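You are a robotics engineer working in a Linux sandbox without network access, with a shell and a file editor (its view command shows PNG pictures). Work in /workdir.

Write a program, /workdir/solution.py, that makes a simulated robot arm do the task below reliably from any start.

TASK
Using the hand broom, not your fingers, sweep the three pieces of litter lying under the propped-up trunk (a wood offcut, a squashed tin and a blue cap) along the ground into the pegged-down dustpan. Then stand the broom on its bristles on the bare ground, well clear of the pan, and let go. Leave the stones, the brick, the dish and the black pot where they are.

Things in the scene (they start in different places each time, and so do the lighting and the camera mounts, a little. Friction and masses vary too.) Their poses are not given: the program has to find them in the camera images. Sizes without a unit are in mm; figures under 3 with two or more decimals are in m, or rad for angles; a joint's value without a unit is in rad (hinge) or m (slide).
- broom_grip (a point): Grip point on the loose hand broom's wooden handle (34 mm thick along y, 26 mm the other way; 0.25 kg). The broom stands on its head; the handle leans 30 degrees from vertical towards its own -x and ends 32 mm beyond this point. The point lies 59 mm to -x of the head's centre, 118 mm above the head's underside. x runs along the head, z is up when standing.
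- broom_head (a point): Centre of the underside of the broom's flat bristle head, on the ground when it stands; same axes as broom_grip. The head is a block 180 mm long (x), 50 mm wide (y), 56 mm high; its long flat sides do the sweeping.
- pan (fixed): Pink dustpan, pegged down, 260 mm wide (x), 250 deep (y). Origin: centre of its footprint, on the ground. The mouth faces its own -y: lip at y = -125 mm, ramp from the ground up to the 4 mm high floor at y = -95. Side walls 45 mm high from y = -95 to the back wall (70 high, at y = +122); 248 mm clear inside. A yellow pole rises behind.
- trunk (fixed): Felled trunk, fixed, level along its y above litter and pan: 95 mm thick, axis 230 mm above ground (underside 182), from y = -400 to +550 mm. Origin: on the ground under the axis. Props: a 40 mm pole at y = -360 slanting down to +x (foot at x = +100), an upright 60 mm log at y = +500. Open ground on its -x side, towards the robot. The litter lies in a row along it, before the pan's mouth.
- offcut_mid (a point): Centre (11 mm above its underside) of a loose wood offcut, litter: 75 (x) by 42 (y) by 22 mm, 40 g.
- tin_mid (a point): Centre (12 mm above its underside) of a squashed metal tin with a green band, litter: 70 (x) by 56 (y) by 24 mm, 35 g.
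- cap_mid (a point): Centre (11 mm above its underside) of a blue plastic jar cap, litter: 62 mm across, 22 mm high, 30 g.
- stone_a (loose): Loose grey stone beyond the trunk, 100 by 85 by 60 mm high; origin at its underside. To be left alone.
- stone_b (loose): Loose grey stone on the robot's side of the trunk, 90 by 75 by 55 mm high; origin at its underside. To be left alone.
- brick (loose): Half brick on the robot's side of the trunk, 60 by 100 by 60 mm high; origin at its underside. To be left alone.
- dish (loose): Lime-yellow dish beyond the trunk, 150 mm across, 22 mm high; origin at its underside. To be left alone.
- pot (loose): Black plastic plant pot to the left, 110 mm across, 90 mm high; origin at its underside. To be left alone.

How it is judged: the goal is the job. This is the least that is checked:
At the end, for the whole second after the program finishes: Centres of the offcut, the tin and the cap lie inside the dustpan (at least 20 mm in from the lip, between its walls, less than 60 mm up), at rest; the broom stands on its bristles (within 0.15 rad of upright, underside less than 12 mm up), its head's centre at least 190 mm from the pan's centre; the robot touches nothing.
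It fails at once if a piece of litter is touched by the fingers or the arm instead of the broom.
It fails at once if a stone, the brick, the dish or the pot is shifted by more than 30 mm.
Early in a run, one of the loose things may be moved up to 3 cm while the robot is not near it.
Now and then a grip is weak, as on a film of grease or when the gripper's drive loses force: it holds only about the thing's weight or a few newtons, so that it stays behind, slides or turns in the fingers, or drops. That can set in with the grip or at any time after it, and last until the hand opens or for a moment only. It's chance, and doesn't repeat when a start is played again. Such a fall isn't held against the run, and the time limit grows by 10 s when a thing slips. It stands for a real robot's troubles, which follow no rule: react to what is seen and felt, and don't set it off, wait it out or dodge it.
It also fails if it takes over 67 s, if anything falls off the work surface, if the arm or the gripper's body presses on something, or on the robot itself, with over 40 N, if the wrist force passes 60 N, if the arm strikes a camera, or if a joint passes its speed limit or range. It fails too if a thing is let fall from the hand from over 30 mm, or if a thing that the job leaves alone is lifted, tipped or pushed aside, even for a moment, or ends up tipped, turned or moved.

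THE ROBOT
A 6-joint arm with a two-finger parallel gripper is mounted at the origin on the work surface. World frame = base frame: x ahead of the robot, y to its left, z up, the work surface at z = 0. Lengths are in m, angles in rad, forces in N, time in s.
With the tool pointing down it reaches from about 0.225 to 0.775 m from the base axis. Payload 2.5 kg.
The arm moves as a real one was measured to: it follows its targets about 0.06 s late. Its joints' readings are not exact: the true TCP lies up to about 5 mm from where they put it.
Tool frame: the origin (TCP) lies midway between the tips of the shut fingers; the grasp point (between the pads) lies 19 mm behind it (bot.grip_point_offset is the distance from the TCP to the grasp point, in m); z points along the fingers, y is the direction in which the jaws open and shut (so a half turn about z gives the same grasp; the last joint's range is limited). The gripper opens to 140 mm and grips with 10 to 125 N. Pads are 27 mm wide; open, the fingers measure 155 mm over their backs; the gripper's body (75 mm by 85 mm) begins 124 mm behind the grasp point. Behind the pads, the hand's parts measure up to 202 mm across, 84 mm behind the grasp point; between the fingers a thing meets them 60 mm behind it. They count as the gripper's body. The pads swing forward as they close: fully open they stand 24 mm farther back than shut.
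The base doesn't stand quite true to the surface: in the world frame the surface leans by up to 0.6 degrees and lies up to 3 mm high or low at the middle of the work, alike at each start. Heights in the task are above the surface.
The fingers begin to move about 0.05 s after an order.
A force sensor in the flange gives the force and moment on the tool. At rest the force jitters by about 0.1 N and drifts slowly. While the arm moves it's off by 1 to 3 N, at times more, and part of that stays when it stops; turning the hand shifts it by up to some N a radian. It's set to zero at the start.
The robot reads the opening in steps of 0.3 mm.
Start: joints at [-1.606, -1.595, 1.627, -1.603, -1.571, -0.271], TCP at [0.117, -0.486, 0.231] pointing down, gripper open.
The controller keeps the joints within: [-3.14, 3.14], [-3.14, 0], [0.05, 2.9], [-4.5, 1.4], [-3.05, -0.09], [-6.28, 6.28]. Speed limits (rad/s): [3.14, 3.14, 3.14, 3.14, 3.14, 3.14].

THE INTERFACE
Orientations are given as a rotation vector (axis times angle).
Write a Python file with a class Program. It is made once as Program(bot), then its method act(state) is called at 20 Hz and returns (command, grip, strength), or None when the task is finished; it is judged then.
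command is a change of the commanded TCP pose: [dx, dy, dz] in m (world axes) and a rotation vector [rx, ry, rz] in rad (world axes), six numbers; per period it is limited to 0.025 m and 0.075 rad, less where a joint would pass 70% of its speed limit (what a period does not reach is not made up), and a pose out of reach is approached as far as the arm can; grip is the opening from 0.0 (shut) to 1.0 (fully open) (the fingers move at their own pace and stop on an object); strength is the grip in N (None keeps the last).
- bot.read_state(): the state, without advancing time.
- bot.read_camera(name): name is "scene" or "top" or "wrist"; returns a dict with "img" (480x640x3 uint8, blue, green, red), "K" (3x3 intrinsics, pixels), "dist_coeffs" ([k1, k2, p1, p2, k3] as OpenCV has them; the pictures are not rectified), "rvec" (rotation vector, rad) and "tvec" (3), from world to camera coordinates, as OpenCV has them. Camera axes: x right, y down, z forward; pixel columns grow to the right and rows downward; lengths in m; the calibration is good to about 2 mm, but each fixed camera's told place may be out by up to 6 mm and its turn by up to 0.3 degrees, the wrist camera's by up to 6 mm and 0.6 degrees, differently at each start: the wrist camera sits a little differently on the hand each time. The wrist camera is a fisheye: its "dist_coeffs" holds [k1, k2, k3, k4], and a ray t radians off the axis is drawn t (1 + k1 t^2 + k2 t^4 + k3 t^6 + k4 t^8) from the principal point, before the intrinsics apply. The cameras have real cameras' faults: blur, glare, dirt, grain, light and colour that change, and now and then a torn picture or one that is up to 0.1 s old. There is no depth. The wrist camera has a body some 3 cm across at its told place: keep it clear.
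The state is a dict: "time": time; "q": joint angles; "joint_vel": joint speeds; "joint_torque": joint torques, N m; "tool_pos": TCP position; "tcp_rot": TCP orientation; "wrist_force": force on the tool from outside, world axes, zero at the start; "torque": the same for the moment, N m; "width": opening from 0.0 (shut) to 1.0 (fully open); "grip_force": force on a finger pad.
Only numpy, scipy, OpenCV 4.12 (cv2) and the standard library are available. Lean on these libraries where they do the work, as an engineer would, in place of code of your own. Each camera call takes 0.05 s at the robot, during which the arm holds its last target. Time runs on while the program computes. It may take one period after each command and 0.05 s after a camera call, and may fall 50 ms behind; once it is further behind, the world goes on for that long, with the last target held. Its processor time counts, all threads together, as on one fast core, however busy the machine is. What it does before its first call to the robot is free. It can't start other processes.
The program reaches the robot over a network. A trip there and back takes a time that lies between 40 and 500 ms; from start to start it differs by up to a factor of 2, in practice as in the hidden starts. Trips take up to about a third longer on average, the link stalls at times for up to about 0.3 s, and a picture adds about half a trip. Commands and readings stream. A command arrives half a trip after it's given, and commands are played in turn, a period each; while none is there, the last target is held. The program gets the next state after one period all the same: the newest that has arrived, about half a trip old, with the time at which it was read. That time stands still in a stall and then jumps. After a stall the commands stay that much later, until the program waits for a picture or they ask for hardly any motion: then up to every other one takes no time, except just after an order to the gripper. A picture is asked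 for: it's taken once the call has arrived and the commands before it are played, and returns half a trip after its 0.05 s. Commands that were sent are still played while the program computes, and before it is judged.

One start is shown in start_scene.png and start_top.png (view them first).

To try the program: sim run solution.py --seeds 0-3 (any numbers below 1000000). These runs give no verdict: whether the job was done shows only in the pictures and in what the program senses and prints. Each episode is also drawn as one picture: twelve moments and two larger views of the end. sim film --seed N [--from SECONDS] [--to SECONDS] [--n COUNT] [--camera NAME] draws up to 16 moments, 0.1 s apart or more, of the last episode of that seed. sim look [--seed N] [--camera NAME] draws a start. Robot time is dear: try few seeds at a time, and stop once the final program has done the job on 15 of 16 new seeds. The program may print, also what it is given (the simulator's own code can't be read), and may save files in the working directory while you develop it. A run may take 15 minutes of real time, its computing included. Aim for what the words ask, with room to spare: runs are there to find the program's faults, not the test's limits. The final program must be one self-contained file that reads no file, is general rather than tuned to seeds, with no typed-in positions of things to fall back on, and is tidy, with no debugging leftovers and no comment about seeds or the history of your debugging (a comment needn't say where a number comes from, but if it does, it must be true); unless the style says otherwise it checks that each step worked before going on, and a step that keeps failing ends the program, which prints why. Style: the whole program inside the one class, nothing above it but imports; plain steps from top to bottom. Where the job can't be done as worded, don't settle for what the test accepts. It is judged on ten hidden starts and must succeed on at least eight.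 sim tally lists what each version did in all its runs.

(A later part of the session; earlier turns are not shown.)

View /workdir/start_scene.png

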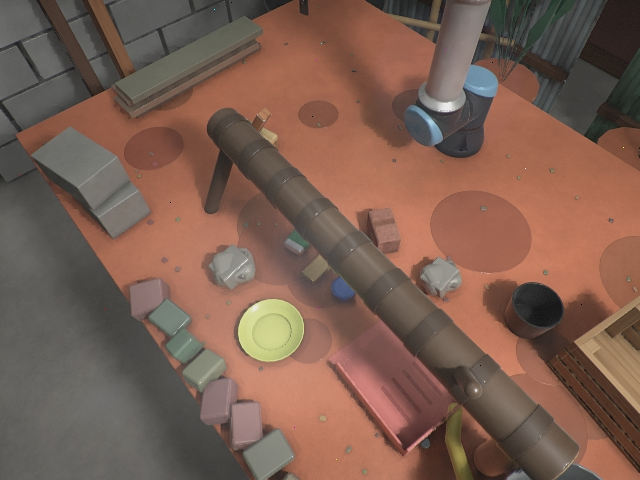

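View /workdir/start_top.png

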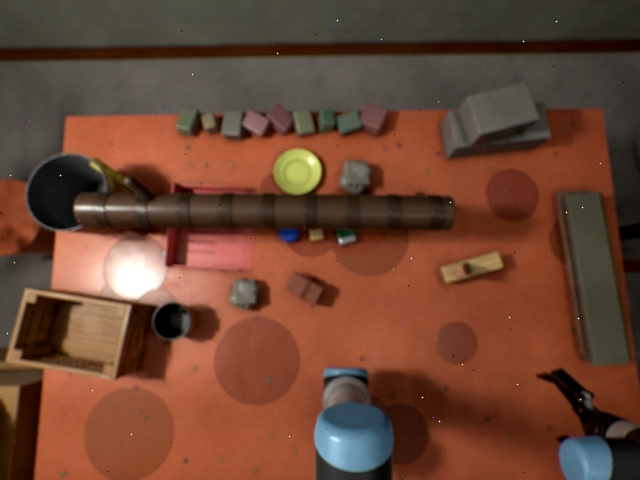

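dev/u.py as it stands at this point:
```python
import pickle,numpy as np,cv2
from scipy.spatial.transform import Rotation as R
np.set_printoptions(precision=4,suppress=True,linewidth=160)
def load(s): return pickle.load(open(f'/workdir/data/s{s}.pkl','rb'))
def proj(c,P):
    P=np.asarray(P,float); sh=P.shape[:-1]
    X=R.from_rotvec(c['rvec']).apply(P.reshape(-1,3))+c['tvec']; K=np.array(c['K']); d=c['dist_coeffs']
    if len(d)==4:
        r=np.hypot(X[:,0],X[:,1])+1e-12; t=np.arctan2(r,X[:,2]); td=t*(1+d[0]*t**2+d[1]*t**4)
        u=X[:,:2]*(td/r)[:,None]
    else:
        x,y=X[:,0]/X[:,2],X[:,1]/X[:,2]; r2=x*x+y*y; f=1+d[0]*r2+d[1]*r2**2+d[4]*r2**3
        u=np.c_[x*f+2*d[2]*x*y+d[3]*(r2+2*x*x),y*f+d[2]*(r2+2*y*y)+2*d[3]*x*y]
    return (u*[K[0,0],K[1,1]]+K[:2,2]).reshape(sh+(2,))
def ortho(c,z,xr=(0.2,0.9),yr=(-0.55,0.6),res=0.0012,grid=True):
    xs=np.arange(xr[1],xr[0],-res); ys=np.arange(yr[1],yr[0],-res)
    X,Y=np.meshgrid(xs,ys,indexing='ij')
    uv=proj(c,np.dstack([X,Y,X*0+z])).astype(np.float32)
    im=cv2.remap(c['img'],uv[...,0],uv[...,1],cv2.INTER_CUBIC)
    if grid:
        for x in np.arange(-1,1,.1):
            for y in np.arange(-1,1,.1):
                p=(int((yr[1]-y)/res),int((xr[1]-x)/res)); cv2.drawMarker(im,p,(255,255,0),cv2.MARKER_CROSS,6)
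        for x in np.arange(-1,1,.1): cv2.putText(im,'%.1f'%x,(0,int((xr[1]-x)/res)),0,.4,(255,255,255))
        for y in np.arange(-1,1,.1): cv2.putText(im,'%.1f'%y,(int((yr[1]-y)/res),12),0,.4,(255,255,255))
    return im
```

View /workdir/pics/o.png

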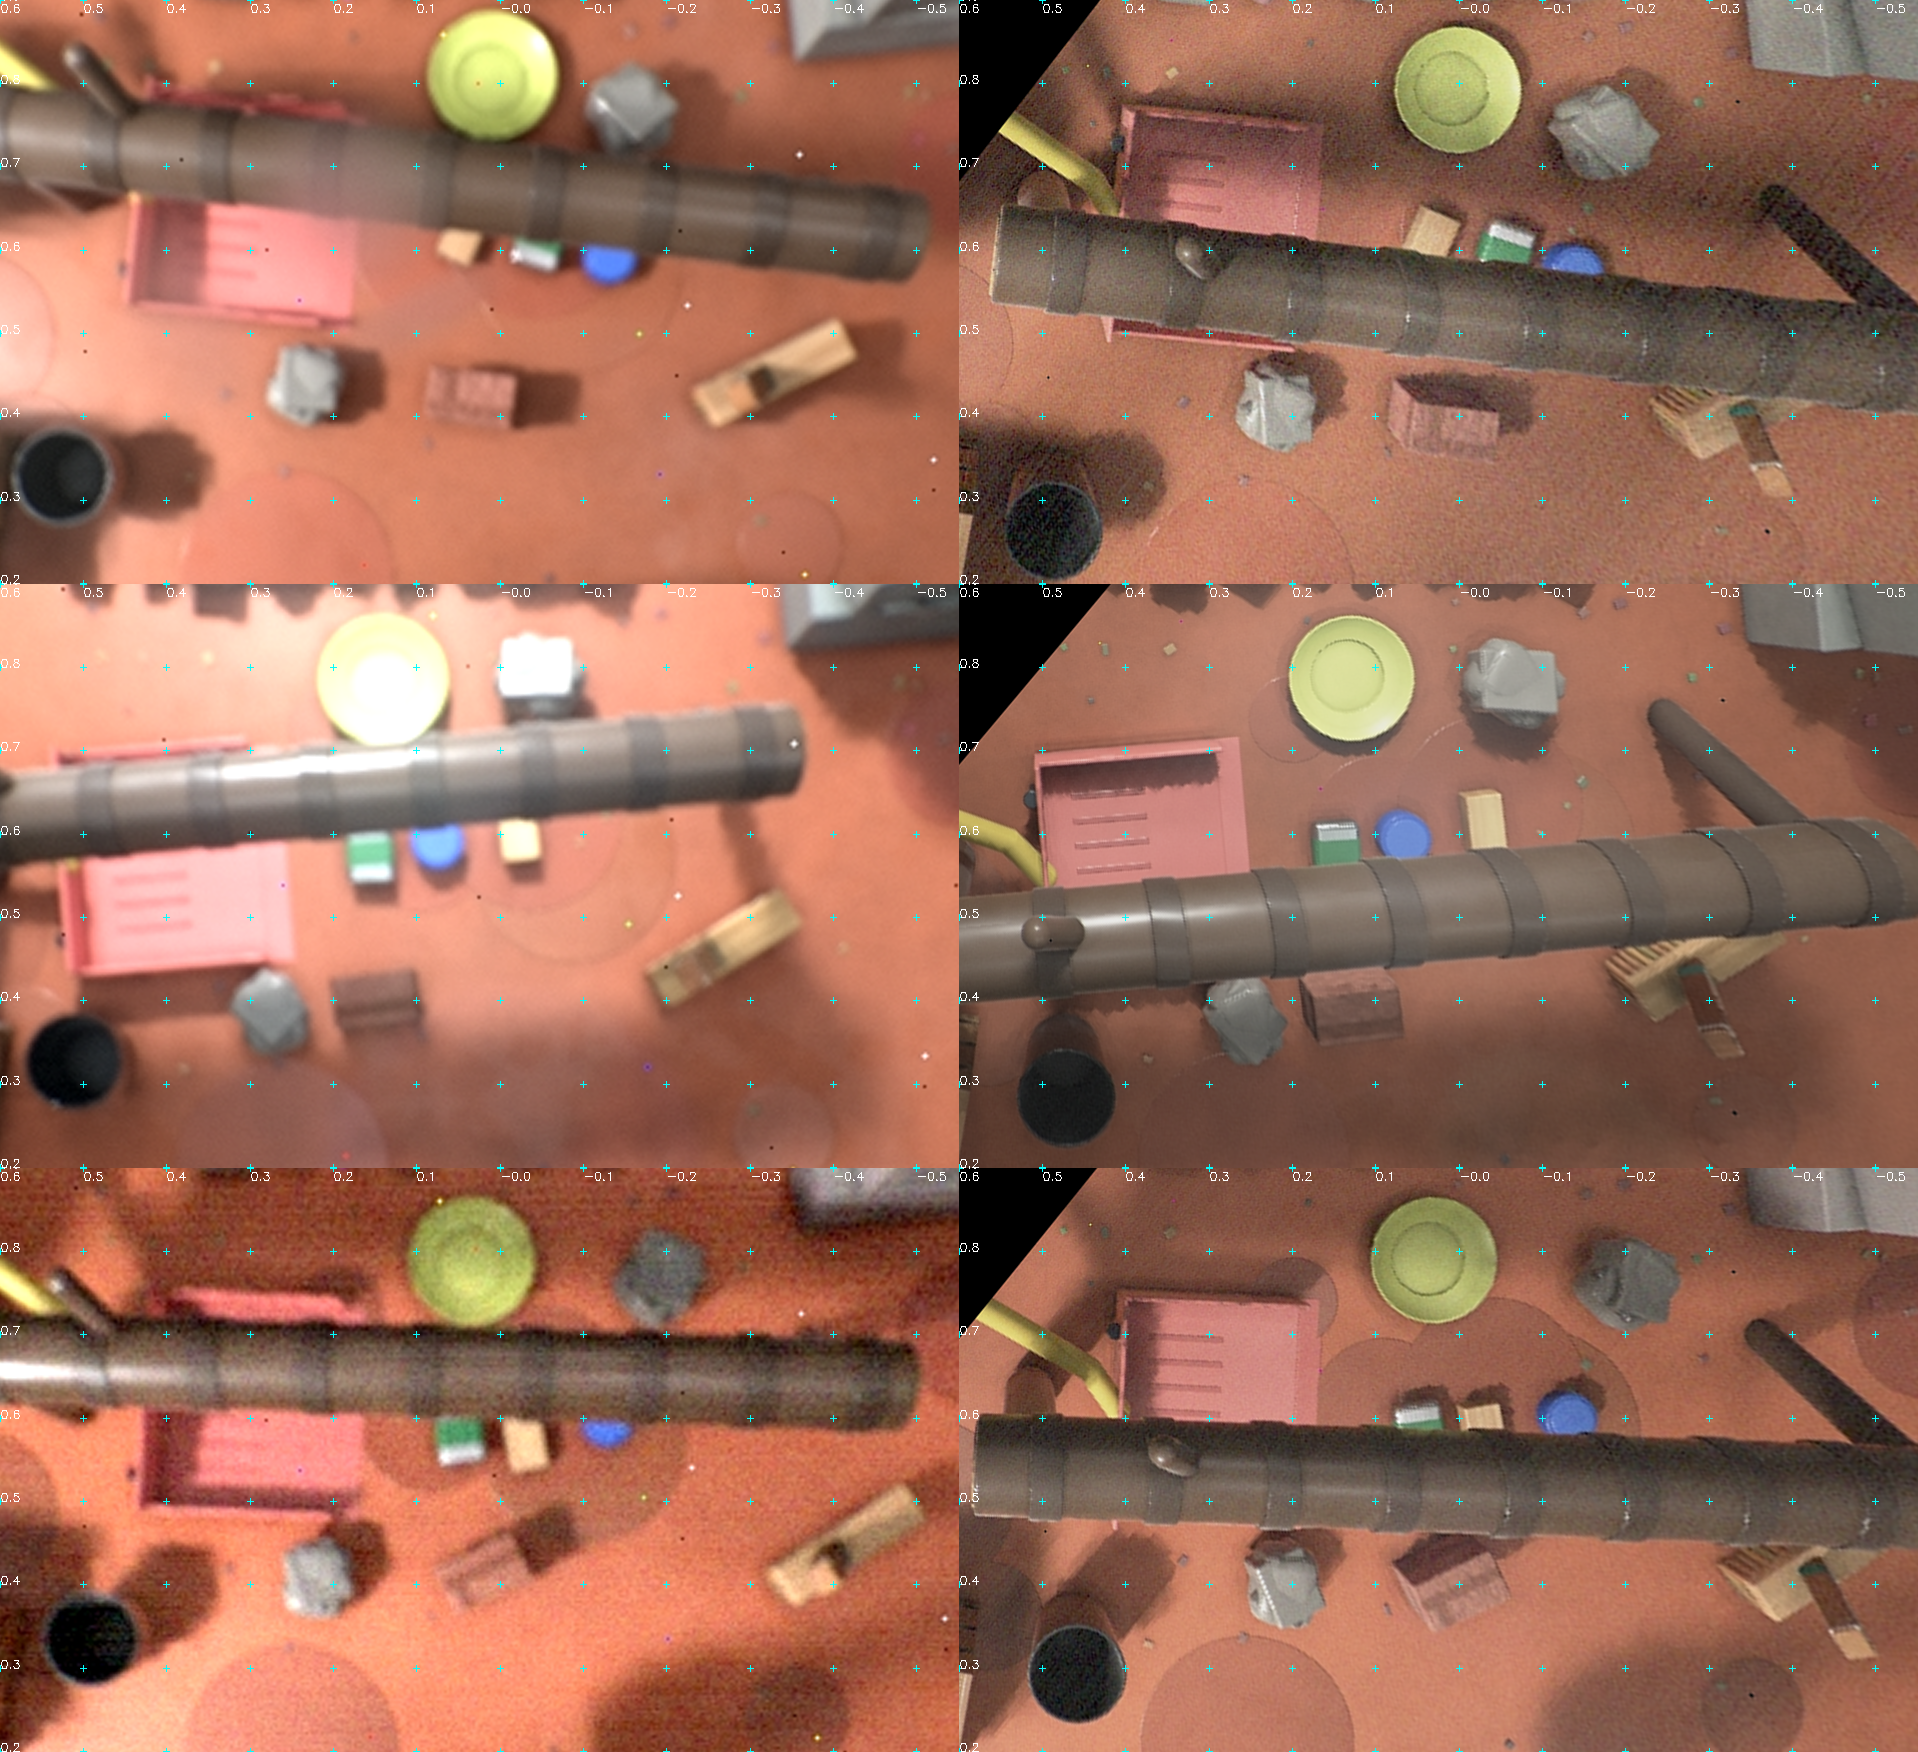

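```bash
cd /workdir/dev; python3 - <<'E'
from u import *
for n in ('top','scene'):
  rows=[]
  for s in range(8):
    c=dict(load(s)[n][0]); c['img']=cv2.GaussianBlur(cv2.medianBlur(c['img'],3),(0,0),0.7)
    o=ortho(c,0.01,res=0.0022,grid=False,xr=(0.3,0.88))
    f=o.astype(np.float32)/255
    hsv=cv2.cvtColor(f,cv2.COLOR_BGR2HSV); h=(hsv[...,0]+180)%360-180
    h0=np.median(h); s0=np.median(hsv[...,1]); print(n,s,h0,s0,np.median(f.reshape(-1,3),0))
    H=cv2.applyColorMap(np.clip(128+(h-h0)*4,0,255).astype(np.uint8),cv2.COLORMAP_TURBO)
    S=cv2.applyColorMap(np.clip(hsv[...,1]/s0*180,0,255).astype(np.uint8),cv2.COLORMAP_TURBO)
    rows.append(np.hstack([o,H,S]))
  cv2.imwrite(f'../pics/f_{n}.png',np.vstack(rows))
E
```

View /workdir/pics/f_top.png

View /workdir/pics/f_scene.png

```text
top 0 15.957443 0.48730958 [0.3529 0.4431 0.698 ]
top 1 15.0 0.42352933 [0.4706 0.5608 0.8471]
top 2 17.83783 0.61594194 [0.2314 0.3451 0.6275]
top 3 16.551727 0.5473683 [0.3216 0.4235 0.702 ]
top 4 15.849045 0.5935828 [0.2588 0.3608 0.6431]
top 5 13.783783 0.41509423 [0.451  0.5098 0.7255]
top 6 15.0 0.57647055 [0.302  0.3922 0.6392]
top 7 17.20279 0.61637926 [0.2863 0.4196 0.7412]
scene 0 18.260864 0.4356435 [0.3137 0.3804 0.5098]
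scene 1 16.521729 0.38728318 [0.3333 0.3922 0.5176]
scene 2 17.5 0.4878048 [0.3098 0.3843 0.5333]
scene 3 17.87233 0.48223343 [0.302  0.3804 0.5373]
scene 4 15.0 0.46774185 [0.3294 0.4039 0.5804]
scene 5 18.749985 0.5054347 [0.2784 0.3529 0.5059]
scene 6 16.09755 0.4705881 [0.2941 0.3608 0.5098]
scene 7 16.09755 0.3759999 [0.2902 0.3373 0.4549]
```

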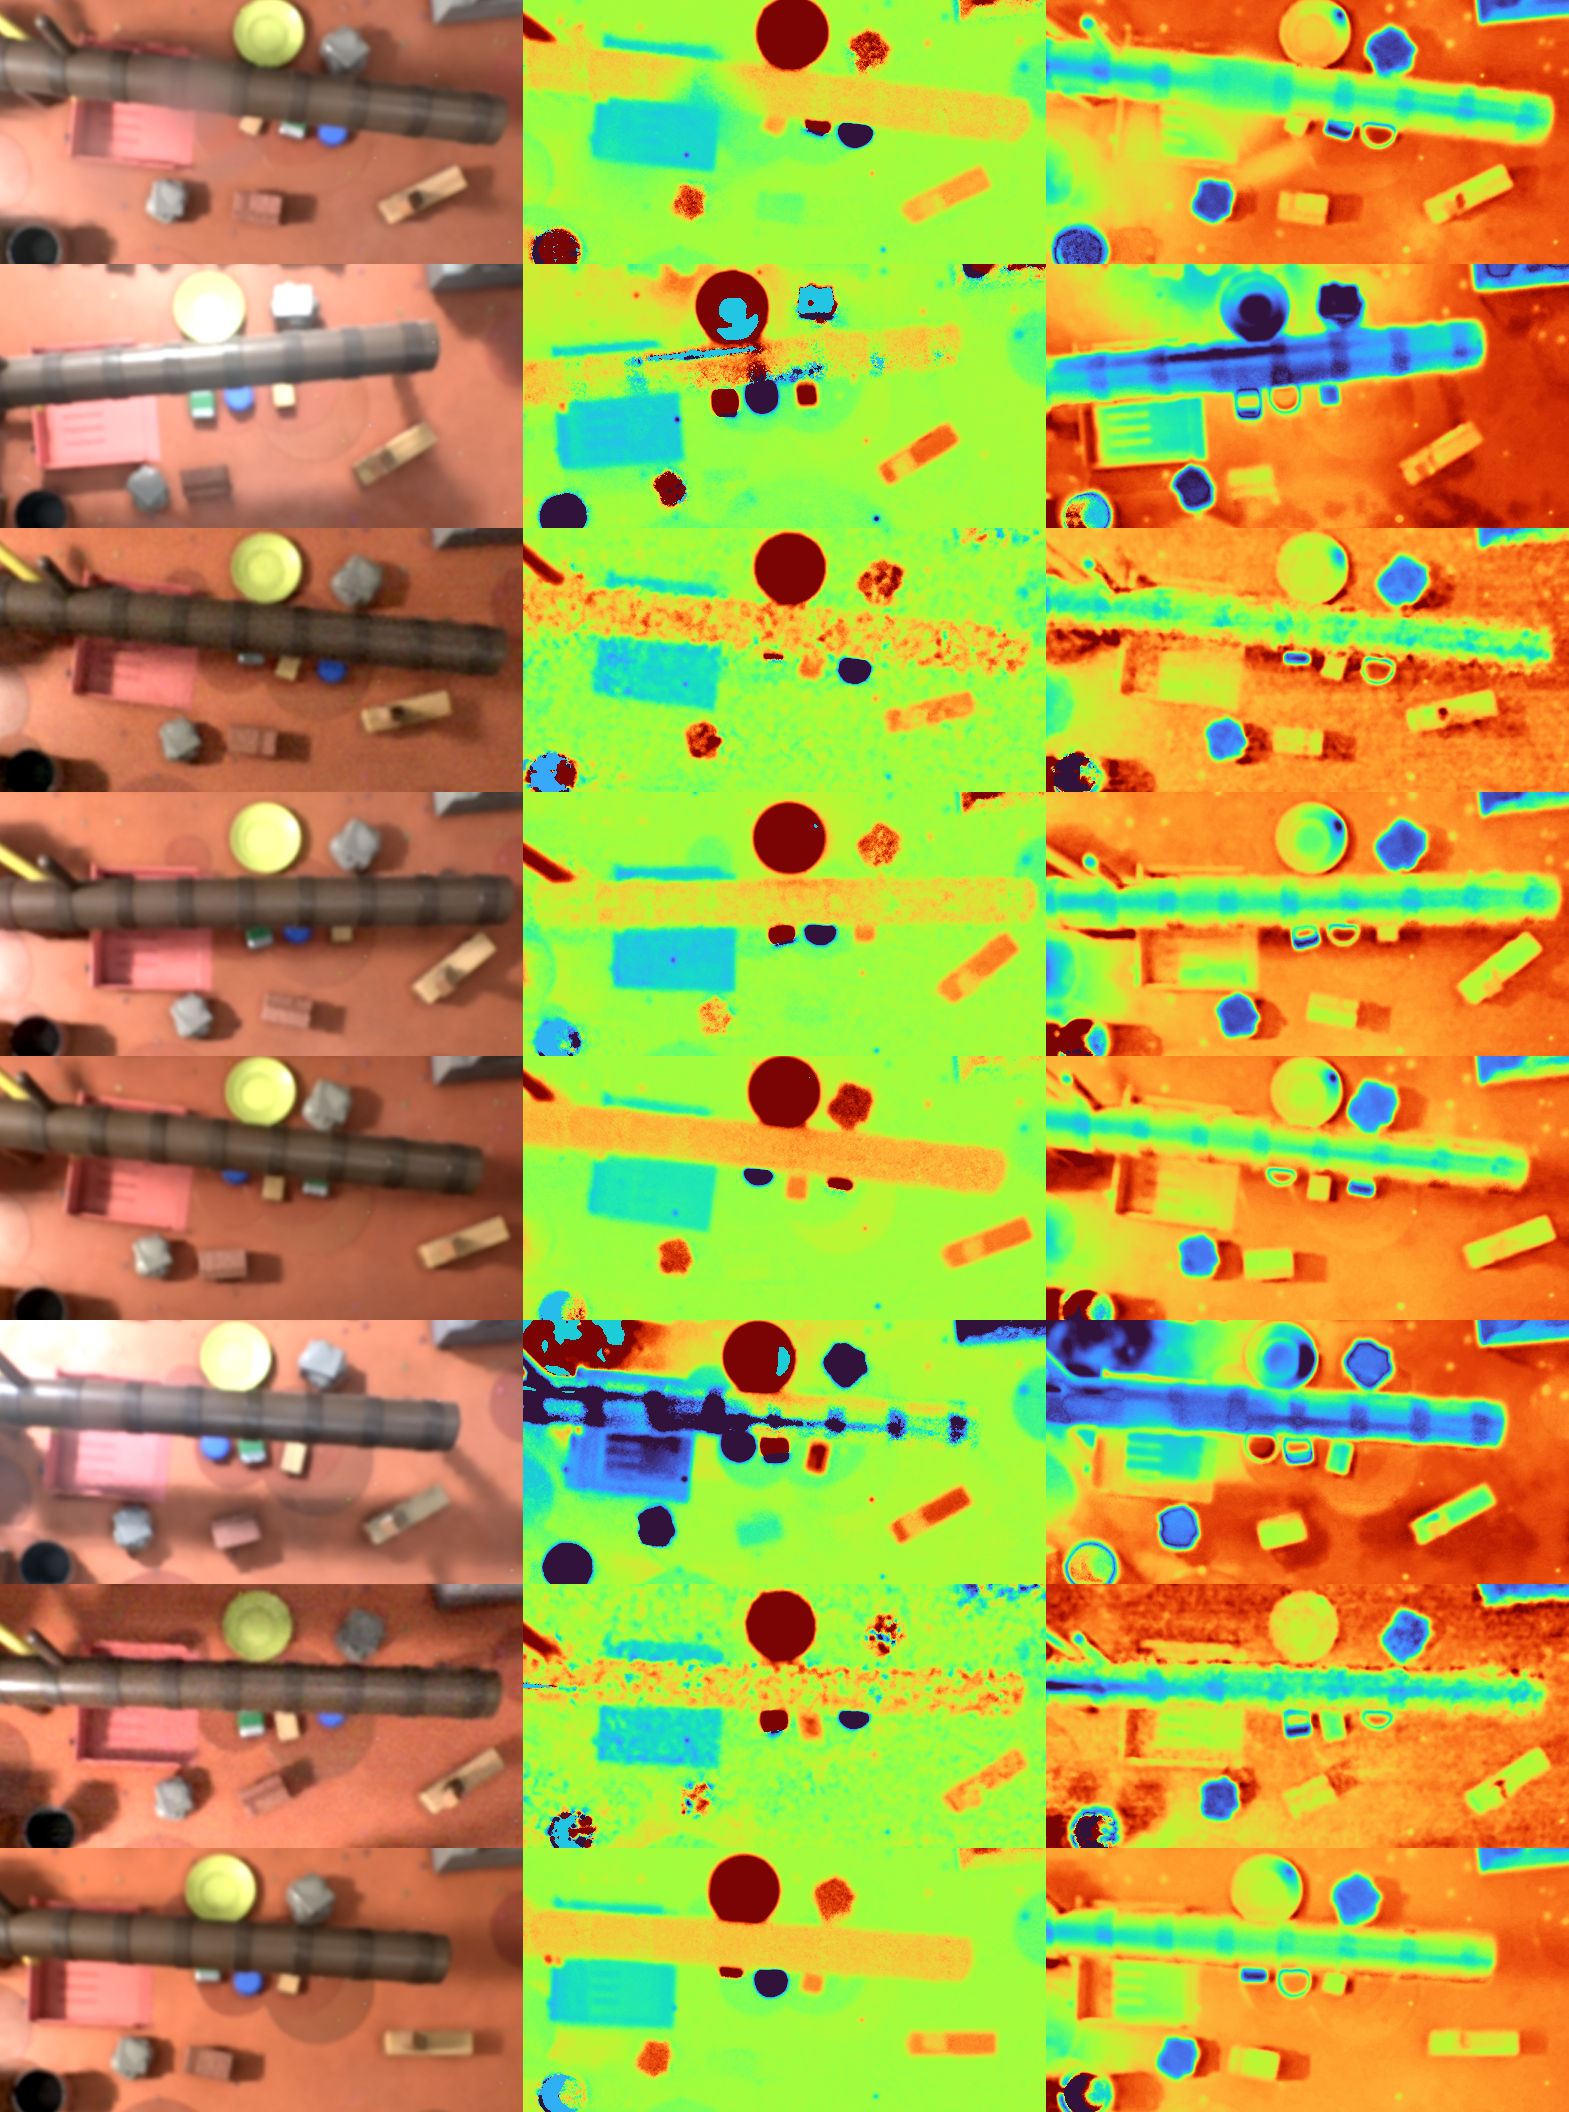

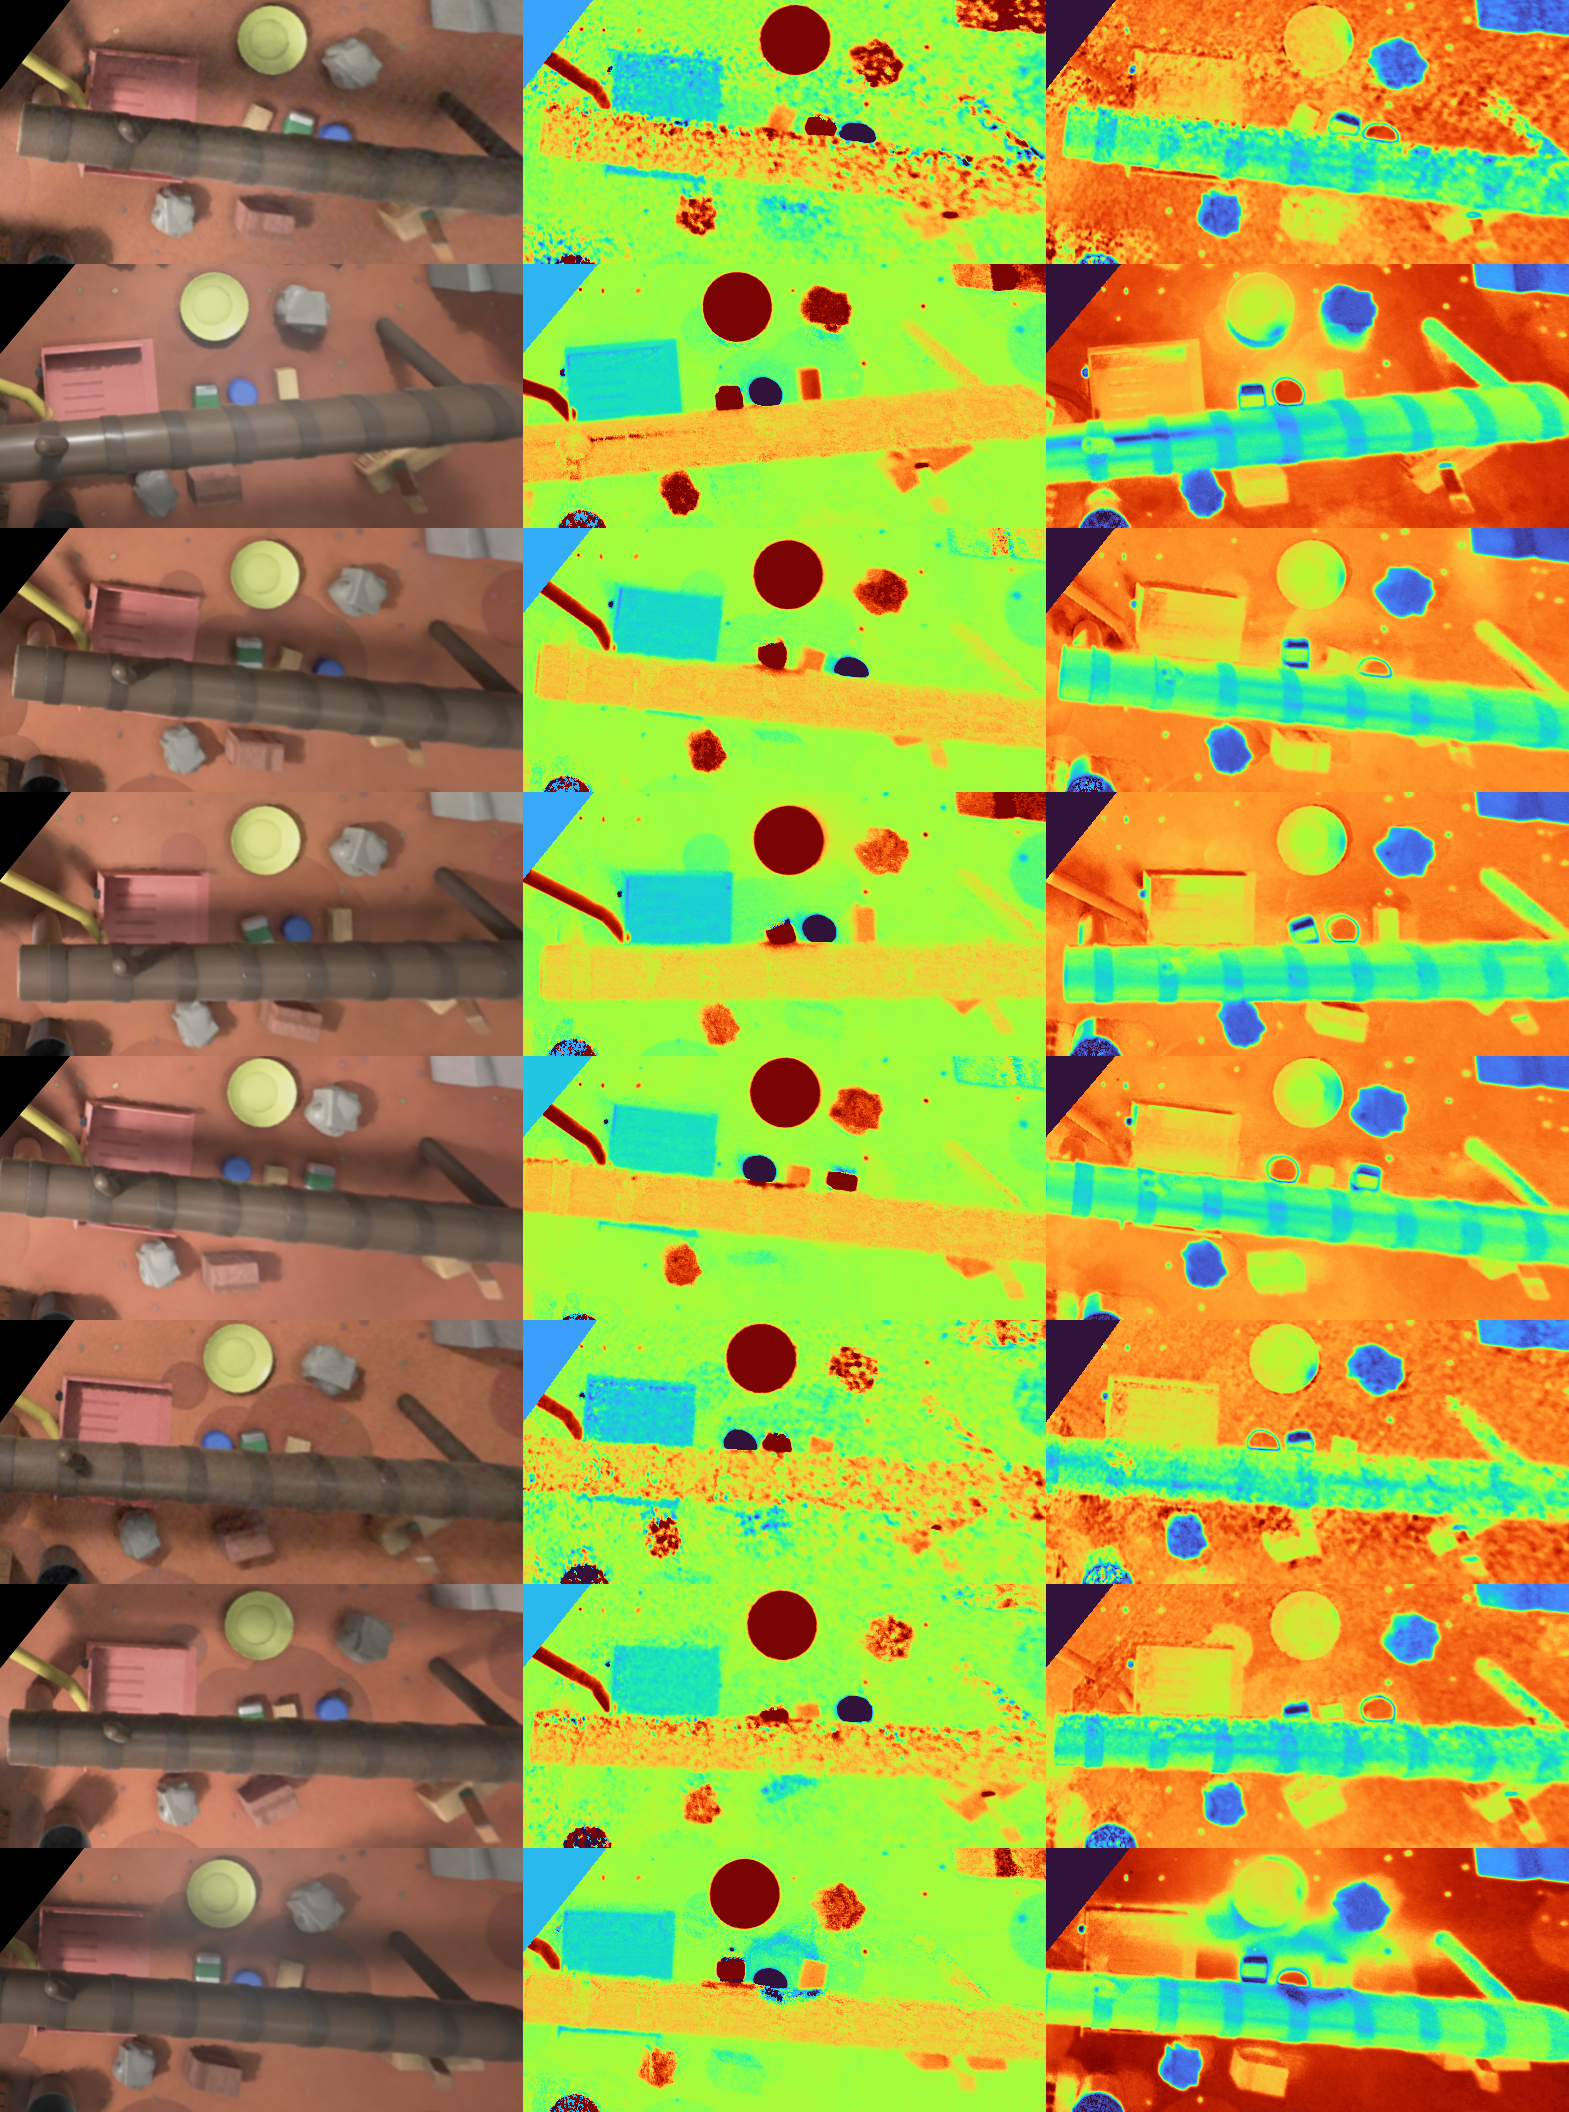

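```bash
cd /workdir/dev; cat > p1.py <<'E'
import itertools
import cv2
import numpy as np
from scipy.optimize import least_squares
from scipy.ndimage import gaussian_filter1d
from scipy.spatial.transform import Rotation

class P:
    CELL=0.004
    def __init__(self):
        box,disc=self.box,self.disc
        lean=Rotation.from_euler('y',-30,degrees=True)
        self.head=box(.18,.05,.056)
        self.handle=lean.apply(box(.026,.034,.104)-[0,0,.072])+[-.059,0,.118]
        self.shape={'broom':[self.head,self.handle],
          'trunk':[np.array([[.0485*np.cos(a),y,.23+.0485*np.sin(a)] for a in np.arange(32)*np.pi/16 for y in(-.4,.55)])],
          'pan':[box(.26,.25,.001),box(.26,.22,.045)+[0,.015,0],box(.26,.006,.07)+[0,.122,0]],
          'dish':[np.vstack([disc(.15,0)+[0,0,.022],disc(.09,0)])],
          'brick':[box(.06,.1,.06)],'offcut':[box(.075,.042,.022)],'tin':[box(.07,.056,.024)],'cap':[disc(.062,.022)]}
        self.at={}
    @staticmethod
    def box(x,y,z): return np.array(list(itertools.product((-x/2,x/2),(-y/2,y/2),(0,z))))
    @staticmethod
    def disc(d,h): return np.array([[d/2*np.cos(a),d/2*np.sin(a),z] for a in np.arange(20)*np.pi/10 for z in (0,h)])
    @staticmethod
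    def place(pose,pts):
        c,s=np.cos(pose[2]),np.sin(pose[2])
        return np.asarray(pts)@np.array([[c,s,0],[-s,c,0],[0,0,1]])+[pose[0],pose[1],0]
    @staticmethod
    def project(v,P):
        X=P@v['R'].T+v['tvec']; d=v['dist_coeffs']; K=v['K']
        if len(d)==4:
            r=np.hypot(X[...,0],X[...,1])+1e-9; t=np.arctan2(r,X[...,2])
            u=X[...,:2]*(t*np.polyval([*d[::-1],1],t*t)/r)[...,None]
        else:
            u=X[...,:2]/X[...,2:]; r2=(u*u).sum(-1,keepdims=True)
            u=u*np.polyval([d[4],d[1],d[0],1],r2)+2*u*(u@[d[3],d[2]])[...,None]+r2*[d[3],d[2]]
        return (u*[K[0,0],K[1,1]]+K[:2,2])
    @staticmethod
    def sample(img,uv):
        uv=uv.astype(np.float32)
        return cv2.remap(img,uv[...,0],uv[...,1],cv2.INTER_LINEAR)
    def view(self,c):
        v=dict(c); v['K']=np.array(c['K']); v['R']=Rotation.from_rotvec(c['rvec']).as_matrix(); v['eye']=-v['R'].T@c['tvec']
        img=cv2.GaussianBlur(cv2.medianBlur(c['img'],3).astype(np.float32),(0,0),0.8)
        h,s,val=cv2.split(cv2.cvtColor(img/255,cv2.COLOR_BGR2HSV))
        h=(h+90)%360-90
        g=(abs(h-17)<17)&(s>.25)&(val>.15)
        h-=np.median(h[g][::7]); s=s/np.median(s[g][::7])
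        ramp=lambda x,a,b:np.clip((x-a)/(b-a),0,1)
        v['hue'],v['sat'],v['val']=h,s,val
        v['wood']=ramp(h,2,14)*ramp(h,60,45)*ramp(s,.2,.4)
        v['pink']=ramp(h,-3,-17)*ramp(h,-85,-65)*ramp(s,.1,.25)
        v['blue']=ramp(abs(h-207),30,18)*ramp(s,.3,.7)
        v['green']=ramp(abs(h-125),50,35)*ramp(s,.2,.5)
        v['lime']=ramp(abs(h-50),28,18)*ramp(s,.15,.4)
        v['grey']=ramp(s,.7,.35)
        v['bark']=(ramp(s,1.0,.5)+ramp(h,0,12))/2
        v['dull']=ramp(s,1.2,.5)*ramp(abs(h+2),12,7)
        return v
    def hidden(self,v,P):
        if 'trunk' not in self.at: return np.zeros(P.shape[:-1],bool)
        x,y,a=self.at['trunk']; back=lambda p:self.place((0,0,-a),p-[x,y,.23])
        e=back(v['eye']); d=back(P)-e
        t=np.clip(-(d[...,::2]@e[::2])/(d[...,::2]**2).sum(-1),0,1)
        n=e+t[...,None]*d
        return (np.hypot(n[...,0],n[...,2])<.056)&(n[...,1]>-.44)&(n[...,1]<.59)
    def grid(self,z):
        X,Y=np.meshgrid(np.arange(.15,.95,self.CELL),np.arange(-.65,.7,self.CELL),indexing='ij')
        return np.dstack([X,Y,X*0+z])
    def search(self,views,col,z,size,yaws,allow=None,rim=.016):
        G=self.grid(z); num=0;den=0
        for v in views:
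            uv=self.project(v,G)
            w=(~self.hidden(v,G)&(abs(uv-[320,240])<[318,238]).all(-1)).astype(np.float32)
            num=num+w*self.sample(v[col],uv); den=den+w
        n=int((np.hypot(*size)/2+rim)/self.CELL)+1
        X,Y=np.mgrid[-n:n+1,-n:n+1]*self.CELL
        best=(-9,None)
        for a in yaws:
            out=np.maximum(abs(X*np.cos(a)+Y*np.sin(a))-size[0]/2,abs(Y*np.cos(a)-X*np.sin(a))-size[1]/2)
            m=[]
            for k in (out<0,(out>=0)&(out<rim)):
                k=(k/k.sum()).astype(np.float32)
                m.append((cv2.filter2D(num,-1,k),cv2.filter2D(den,-1,k)))
            sc=m[0][0]/(m[0][1]+.15)-m[1][0]/(m[1][1]+1e-3)
            sc[m[1][1]<.2]=-1
            if allow is not None: sc[~allow(G)]=-1
            i=np.unravel_index(sc.argmax(),sc.shape)
            if sc[i]>best[0]: best=(sc[i],np.array([*G[i][:2],a]))
        return best
    def outline(self,v,parts,move):
        px=[self.project(v,move(p)).astype(np.float32) for p in parts]
        hulls=[cv2.convexHull(u,returnPoints=False)[:,0] for u in px]
        pts,nrm=[],[]
        for k,(p,u,h) in enumerate(zip(parts,px,hulls)):
            for i,j in zip(h,np.roll(h,-1)):
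                n=int(np.ceil(np.linalg.norm(u[j]-u[i])/3)); 
                if n==0: continue
                q=p[i]+((np.arange(n)+.5)/n)[:,None]*(p[j]-p[i])
                a=self.project(v,move(q)); t=self.project(v,move(q+(p[j]-p[i])*1e-3))-a
                t=t[:,::-1]*[1,-1]/(np.linalg.norm(t,axis=1,keepdims=True)+1e-12)
                free=[all(cv2.pointPolygonTest(px[m][hulls[m]],tuple(b),False)<0 for m in range(len(parts)) if m!=k) for b in a+1.5*t]
                pts.append(q[free]); nrm.append(t[free])
        return np.vstack(pts),np.vstack(nrm)
    def fit(self,views,name,col,pose,reach=(8,4,3),move=None,prior=(.03,.03,.3)):
        move=move or self.place; start=np.array(pose); pose=start.copy()
        for L in reach:
            obs=[]; tot=0;good=0
            t=np.arange(-L-3,L+3.1,.5)
            for v in views:
                q,n=self.outline(v,self.shape[name],lambda p:move(pose,p))
                W=move(pose,q); uv=self.project(v,W)
                k=(abs(uv-[320,240])<[312,232]).all(-1)
                if name!='trunk': k&=~self.hidden(v,W)
                if not k.any(): continue
                q,n,uv=q[k],n[k],uv[k]
                pr=self.sample(v[col],uv[:,None]+t[:,None]*n[:,None])
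                st=-gaussian_filter1d(pr,2.5,axis=1,order=1,mode='nearest')*8
                i=(st*np.exp(-.5*(t/L)**2))[:,6:-6].argmax(1)+6; r=np.arange(len(i))
                a,b,c=st[r,i-1],st[r,i],st[r,i+1]
                d=t[i]+.5*np.clip((a-c)/(2*np.minimum(a-2*b+c,-1e-6)),-1,1)
                obs.append((v,q,n,uv+d[:,None]*n,np.clip(b/.4,0,1)))
            miss=lambda p:np.concatenate([((self.project(v,move(p,q))-e)*n).sum(1) for v,q,n,e,w in obs])
            w=np.concatenate([o[4] for o in obs])
            pose=least_squares(lambda p:np.r_[w*miss(p),(p-start)/prior],pose,loss='cauchy',f_scale=L/3,x_scale=prior,max_nfev=8).x
        self.dbg=obs
        return pose,np.mean(w*(abs(miss(pose))<2))
    def survey(self,top,scene):
        at=self.at={}; Q={}
        best=(-9,)
        G=self.grid(.23)
        sc,p=self.search([top],'bark',.23,(.1,.95),np.radians(np.arange(-20,21,4)),rim=.03)
        p[:2]=self.place(p,[0,-.075,0])[:2]
        at['trunk'],Q['trunk']=self.fit([top,scene],'trunk','bark',p,reach=(12,6,3))
        T=at['trunk']; loc=lambda G:self.place((0,0,-T[2]),G-[T[0],T[1],0])
        sc,p=self.search([top,scene],'pink',.02,(.26,.25),[T[2]],rim=.03)
        at['pan'],Q['pan']=self.fit([top,scene],'pan','pink',p)
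        sc,p=self.search([top],'wood',.05,(.18,.052),np.radians(np.arange(-180,0,10)),lambda G:(loc(G)[...,0]<-.06)&(G[...,1]<.3)&(G[...,1]>-.58))
        at['broom'],Q['broom']=self.fit([top,scene],'broom','wood',p)
        lane=lambda G:(abs(loc(G)[...,0])<.1)&(abs(loc(G)[...,1])<.3)
        for n,c,sz in(('offcut','wood',(.07,.045)),('tin','green',(.045,.055)),('cap','blue',(.058,.058))):
            Q[n],at[n]=self.search([top,scene],c,.02,sz,[T[2]],lane)
        sc,p=self.search([top,scene],'lime',.02,(.135,.135),[0],lambda G:loc(G)[...,0]>.05)
        at['dish'],Q['dish']=self.fit([top,scene],'dish','lime',p)
        for n,sg in(('stone_a',1),('stone_b',-1)):
            Q[n],at[n]=self.search([top,scene],'grey',.04,(.08,.08),[0],lambda G:(abs(loc(G)[...,0]*sg-.18)<.1)&(abs(loc(G)[...,1])<.33))
        sc,p=self.search([top,scene],'dull',.045,(.064,.1),np.radians(np.arange(-90,90,15)),lambda G:(abs(loc(G)[...,0]+.18)<.1)&(abs(loc(G)[...,1])<.33))
        at['brick'],Q['brick']=self.fit([top,scene],'brick','dull',p); Q['bs']=sc
        return Q
E
cat > t1.py <<'E'
from u import *; from p1 import P; import time
rows=[]
for s in range(8):
    d=load(s); p=P(); t=time.process_time(); cv2.setNumThreads(1)
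    V=[p.view(d[n][0]) for n in('top','scene')]; t1=time.process_time()
    Q=p.survey(*V); T=p.at['trunk']
    print(s,'t %.2f %.2f'%(t1-t,time.process_time()-t1),T,{k:round(float(v),2) for k,v in Q.items()})
    print('   ',' '.join('%s(%.0f %.0f %.0f)'%(k,*(1000*p.place((0,0,-T[2]),[a[0]-T[0],a[1]-T[1],0])[:2]),np.degrees(a[2]-T[2])) for k,a in p.at.items() if k!='trunk'))
    r=[]
    for v,(y0,x0) in zip(V,((130,70),(70,130))):
        im=cv2.resize(v['img'],None,fx=2,fy=2,interpolation=cv2.INTER_CUBIC)
        for k,a in p.at.items():
            q,n=p.outline(v,p.shape.get(k,[p.disc(.1,.05)]),lambda x:p.place(a,x))
            for u in p.project(v,p.place(a,q)): cv2.circle(im,tuple(np.round(u*2+.5).astype(int).tolist()),0,(0,255,0),1)
        r.append(im[2*y0:2*y0+(400 if y0==130 else 760),2*x0:2*x0+(900 if y0==130 else 760)])
    rows.append(r)
cv2.imwrite('../pics/a.png',np.vstack([np.hstack([rows[i][0],rows[i+1][0]]) for i in (0,2,4,6)]))
cv2.imwrite('../pics/b.png',np.vstack([np.hstack([rows[i][1],rows[i+1][1]]) for i in (0,5)]))
E
python3 t1.py
```

View /workdir/pics/a.png

```text
0 t 0.04 1.29 [ 0.6099  0.0059 -0.1224] {'trunk': 0.52, 'pan': 0.59, 'broom': 0.8, 'offcut': 0.5, 'tin': 0.26, 'cap': 0.41, 'dish': 0.83, 'stone_a': 0.47, 'stone_b': 0.66, 'brick': 0.25, 'bs': 0.15}
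    pan(0 287 1) broom(-120 -343 -57) offcut(4 33 0) tin(-5 -53 0) cap(-11 -138 0) dish(184 25 7) stone_a(166 -137 7) stone_b(-205 197 7) brick(-142 208 -12)
1 t 0.04 1.27 [0.6091 0.1129 0.0827] {'trunk': 0.39, 'pan': 0.71, 'broom': 0.8, 'offcut': 0.56, 'tin': 0.63, 'cap': 0.72, 'dish': 0.88, 'stone_a': 0.4, 'stone_b': 0.66, 'brick': 0.4, 'bs': 0.17}
    pan(-13 264 -0) broom(-174 -369 -63) offcut(6 -136 0) tin(-28 43 0) cap(-18 -38 0) dish(180 7 -5) stone_a(169 -157 -5) stone_b(-210 171 -5) brick(-200 43 9)
2 t 0.03 1.23 [ 0.6005  0.0152 -0.1058] {'trunk': 0.45, 'pan': 0.46, 'broom': 0.83, 'offcut': 0.68, 'tin': 0.5, 'cap': 0.51, 'dish': 0.77, 'stone_a': 0.47, 'stone_b': 0.66, 'brick': 0.54, 'bs': 0.16}
    pan(-20 278 0) broom(-96 -311 -70) offcut(-14 -47 0) tin(1 39 0) cap(-19 -144 0) dish(178 27 7) stone_a(173 -176 6) stone_b(-206 170 6) brick(-195 15 2)
3 t 0.03 1.24 [ 0.5918  0.0013 -0.0034] {'trunk': 0.44, 'pan': 0.68, 'broom': 0.86, 'offcut': 0.6, 'tin': 0.42, 'cap': 0.64, 'dish': 0.87, 'stone_a': 0.44, 'stone_b': 0.7, 'brick': 0.65, 'bs': 0.19}
    pan(-17 258 -1) broom(-100 -390 -52) offcut(-1 -147 0) tin(-18 37 0) cap(-14 -47 0) dish(185 21 -0) stone_a(159 -179 0) stone_b(-206 176 0) brick(-192 -28 -11)
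4 t 0.04 1.23 [ 0.6192  0.0473 -0.1204] {'trunk': 0.41, 'pan': 0.53, 'broom': 0.99, 'offcut': 0.62, 'tin': 0.53, 'cap': 0.64, 'dish': 0.93, 'stone_a': 0.48, 'stone_b': 0.72, 'brick': 0.78, 'bs': 0.22}
    pan(-16 246 -3) broom(-94 -475 -62) offcut(-11 -51 0) tin(-0 -142 0) cap(7 36 0) dish(183 5 7) stone_a(166 -150 7) stone_b(-206 191 7) brick(-205 35 11)
5 t 0.03 1.24 [ 0.7505  0.6029 -0.0277] {'trunk': 0.14, 'pan': 0.22, 'broom': 0.72, 'offcut': 0.1, 'tin': 0.0, 'cap': 0.0, 'dish': 0.87, 'stone_a': 0.44, 'stone_b': 0.2, 'brick': 0.34, 'bs': 0.27}
    pan(-182 -253 -1) broom(-270 -903 -60) offcut(35 4 0) tin(99 -114 0) cap(78 -87 0) dish(61 -519 -0) stone_a(203 -267 2) stone_b(-188 -310 2) brick(-151 -83 79)
6 t 0.03 1.30 [ 0.6142  0.0179 -0.0402] {'trunk': 0.48, 'pan': 0.77, 'broom': 0.67, 'offcut': 0.57, 'tin': 0.63, 'cap': 0.65, 'dish': 0.94, 'stone_a': 0.53, 'stone_b': 0.73, 'brick': 0.58, 'bs': 0.18}
    pan(-15 263 -1) broom(-147 -429 -55) offcut(-34 -49 0) tin(-29 27 0) cap(-7 -140 0) dish(177 26 1) stone_a(156 -202 2) stone_b(-212 192 2) brick(-198 -4 29)
7 t 0.03 1.26 [ 0.6022  0.0533 -0.0884] {'trunk': 0.33, 'pan': 0.61, 'broom': 0.86, 'offcut': 0.67, 'tin': 0.49, 'cap': 0.6, 'dish': 1.0, 'stone_a': 0.45, 'stone_b': 0.72, 'brick': 0.67, 'bs': 0.19}
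    pan(-24 337 3) broom(-120 -398 -83) offcut(4 -87 0) tin(-1 97 0) cap(-17 3 0) dish(174 80 5) stone_a(175 -116 5) stone_b(-206 235 5) brick(-205 70 -4)
```

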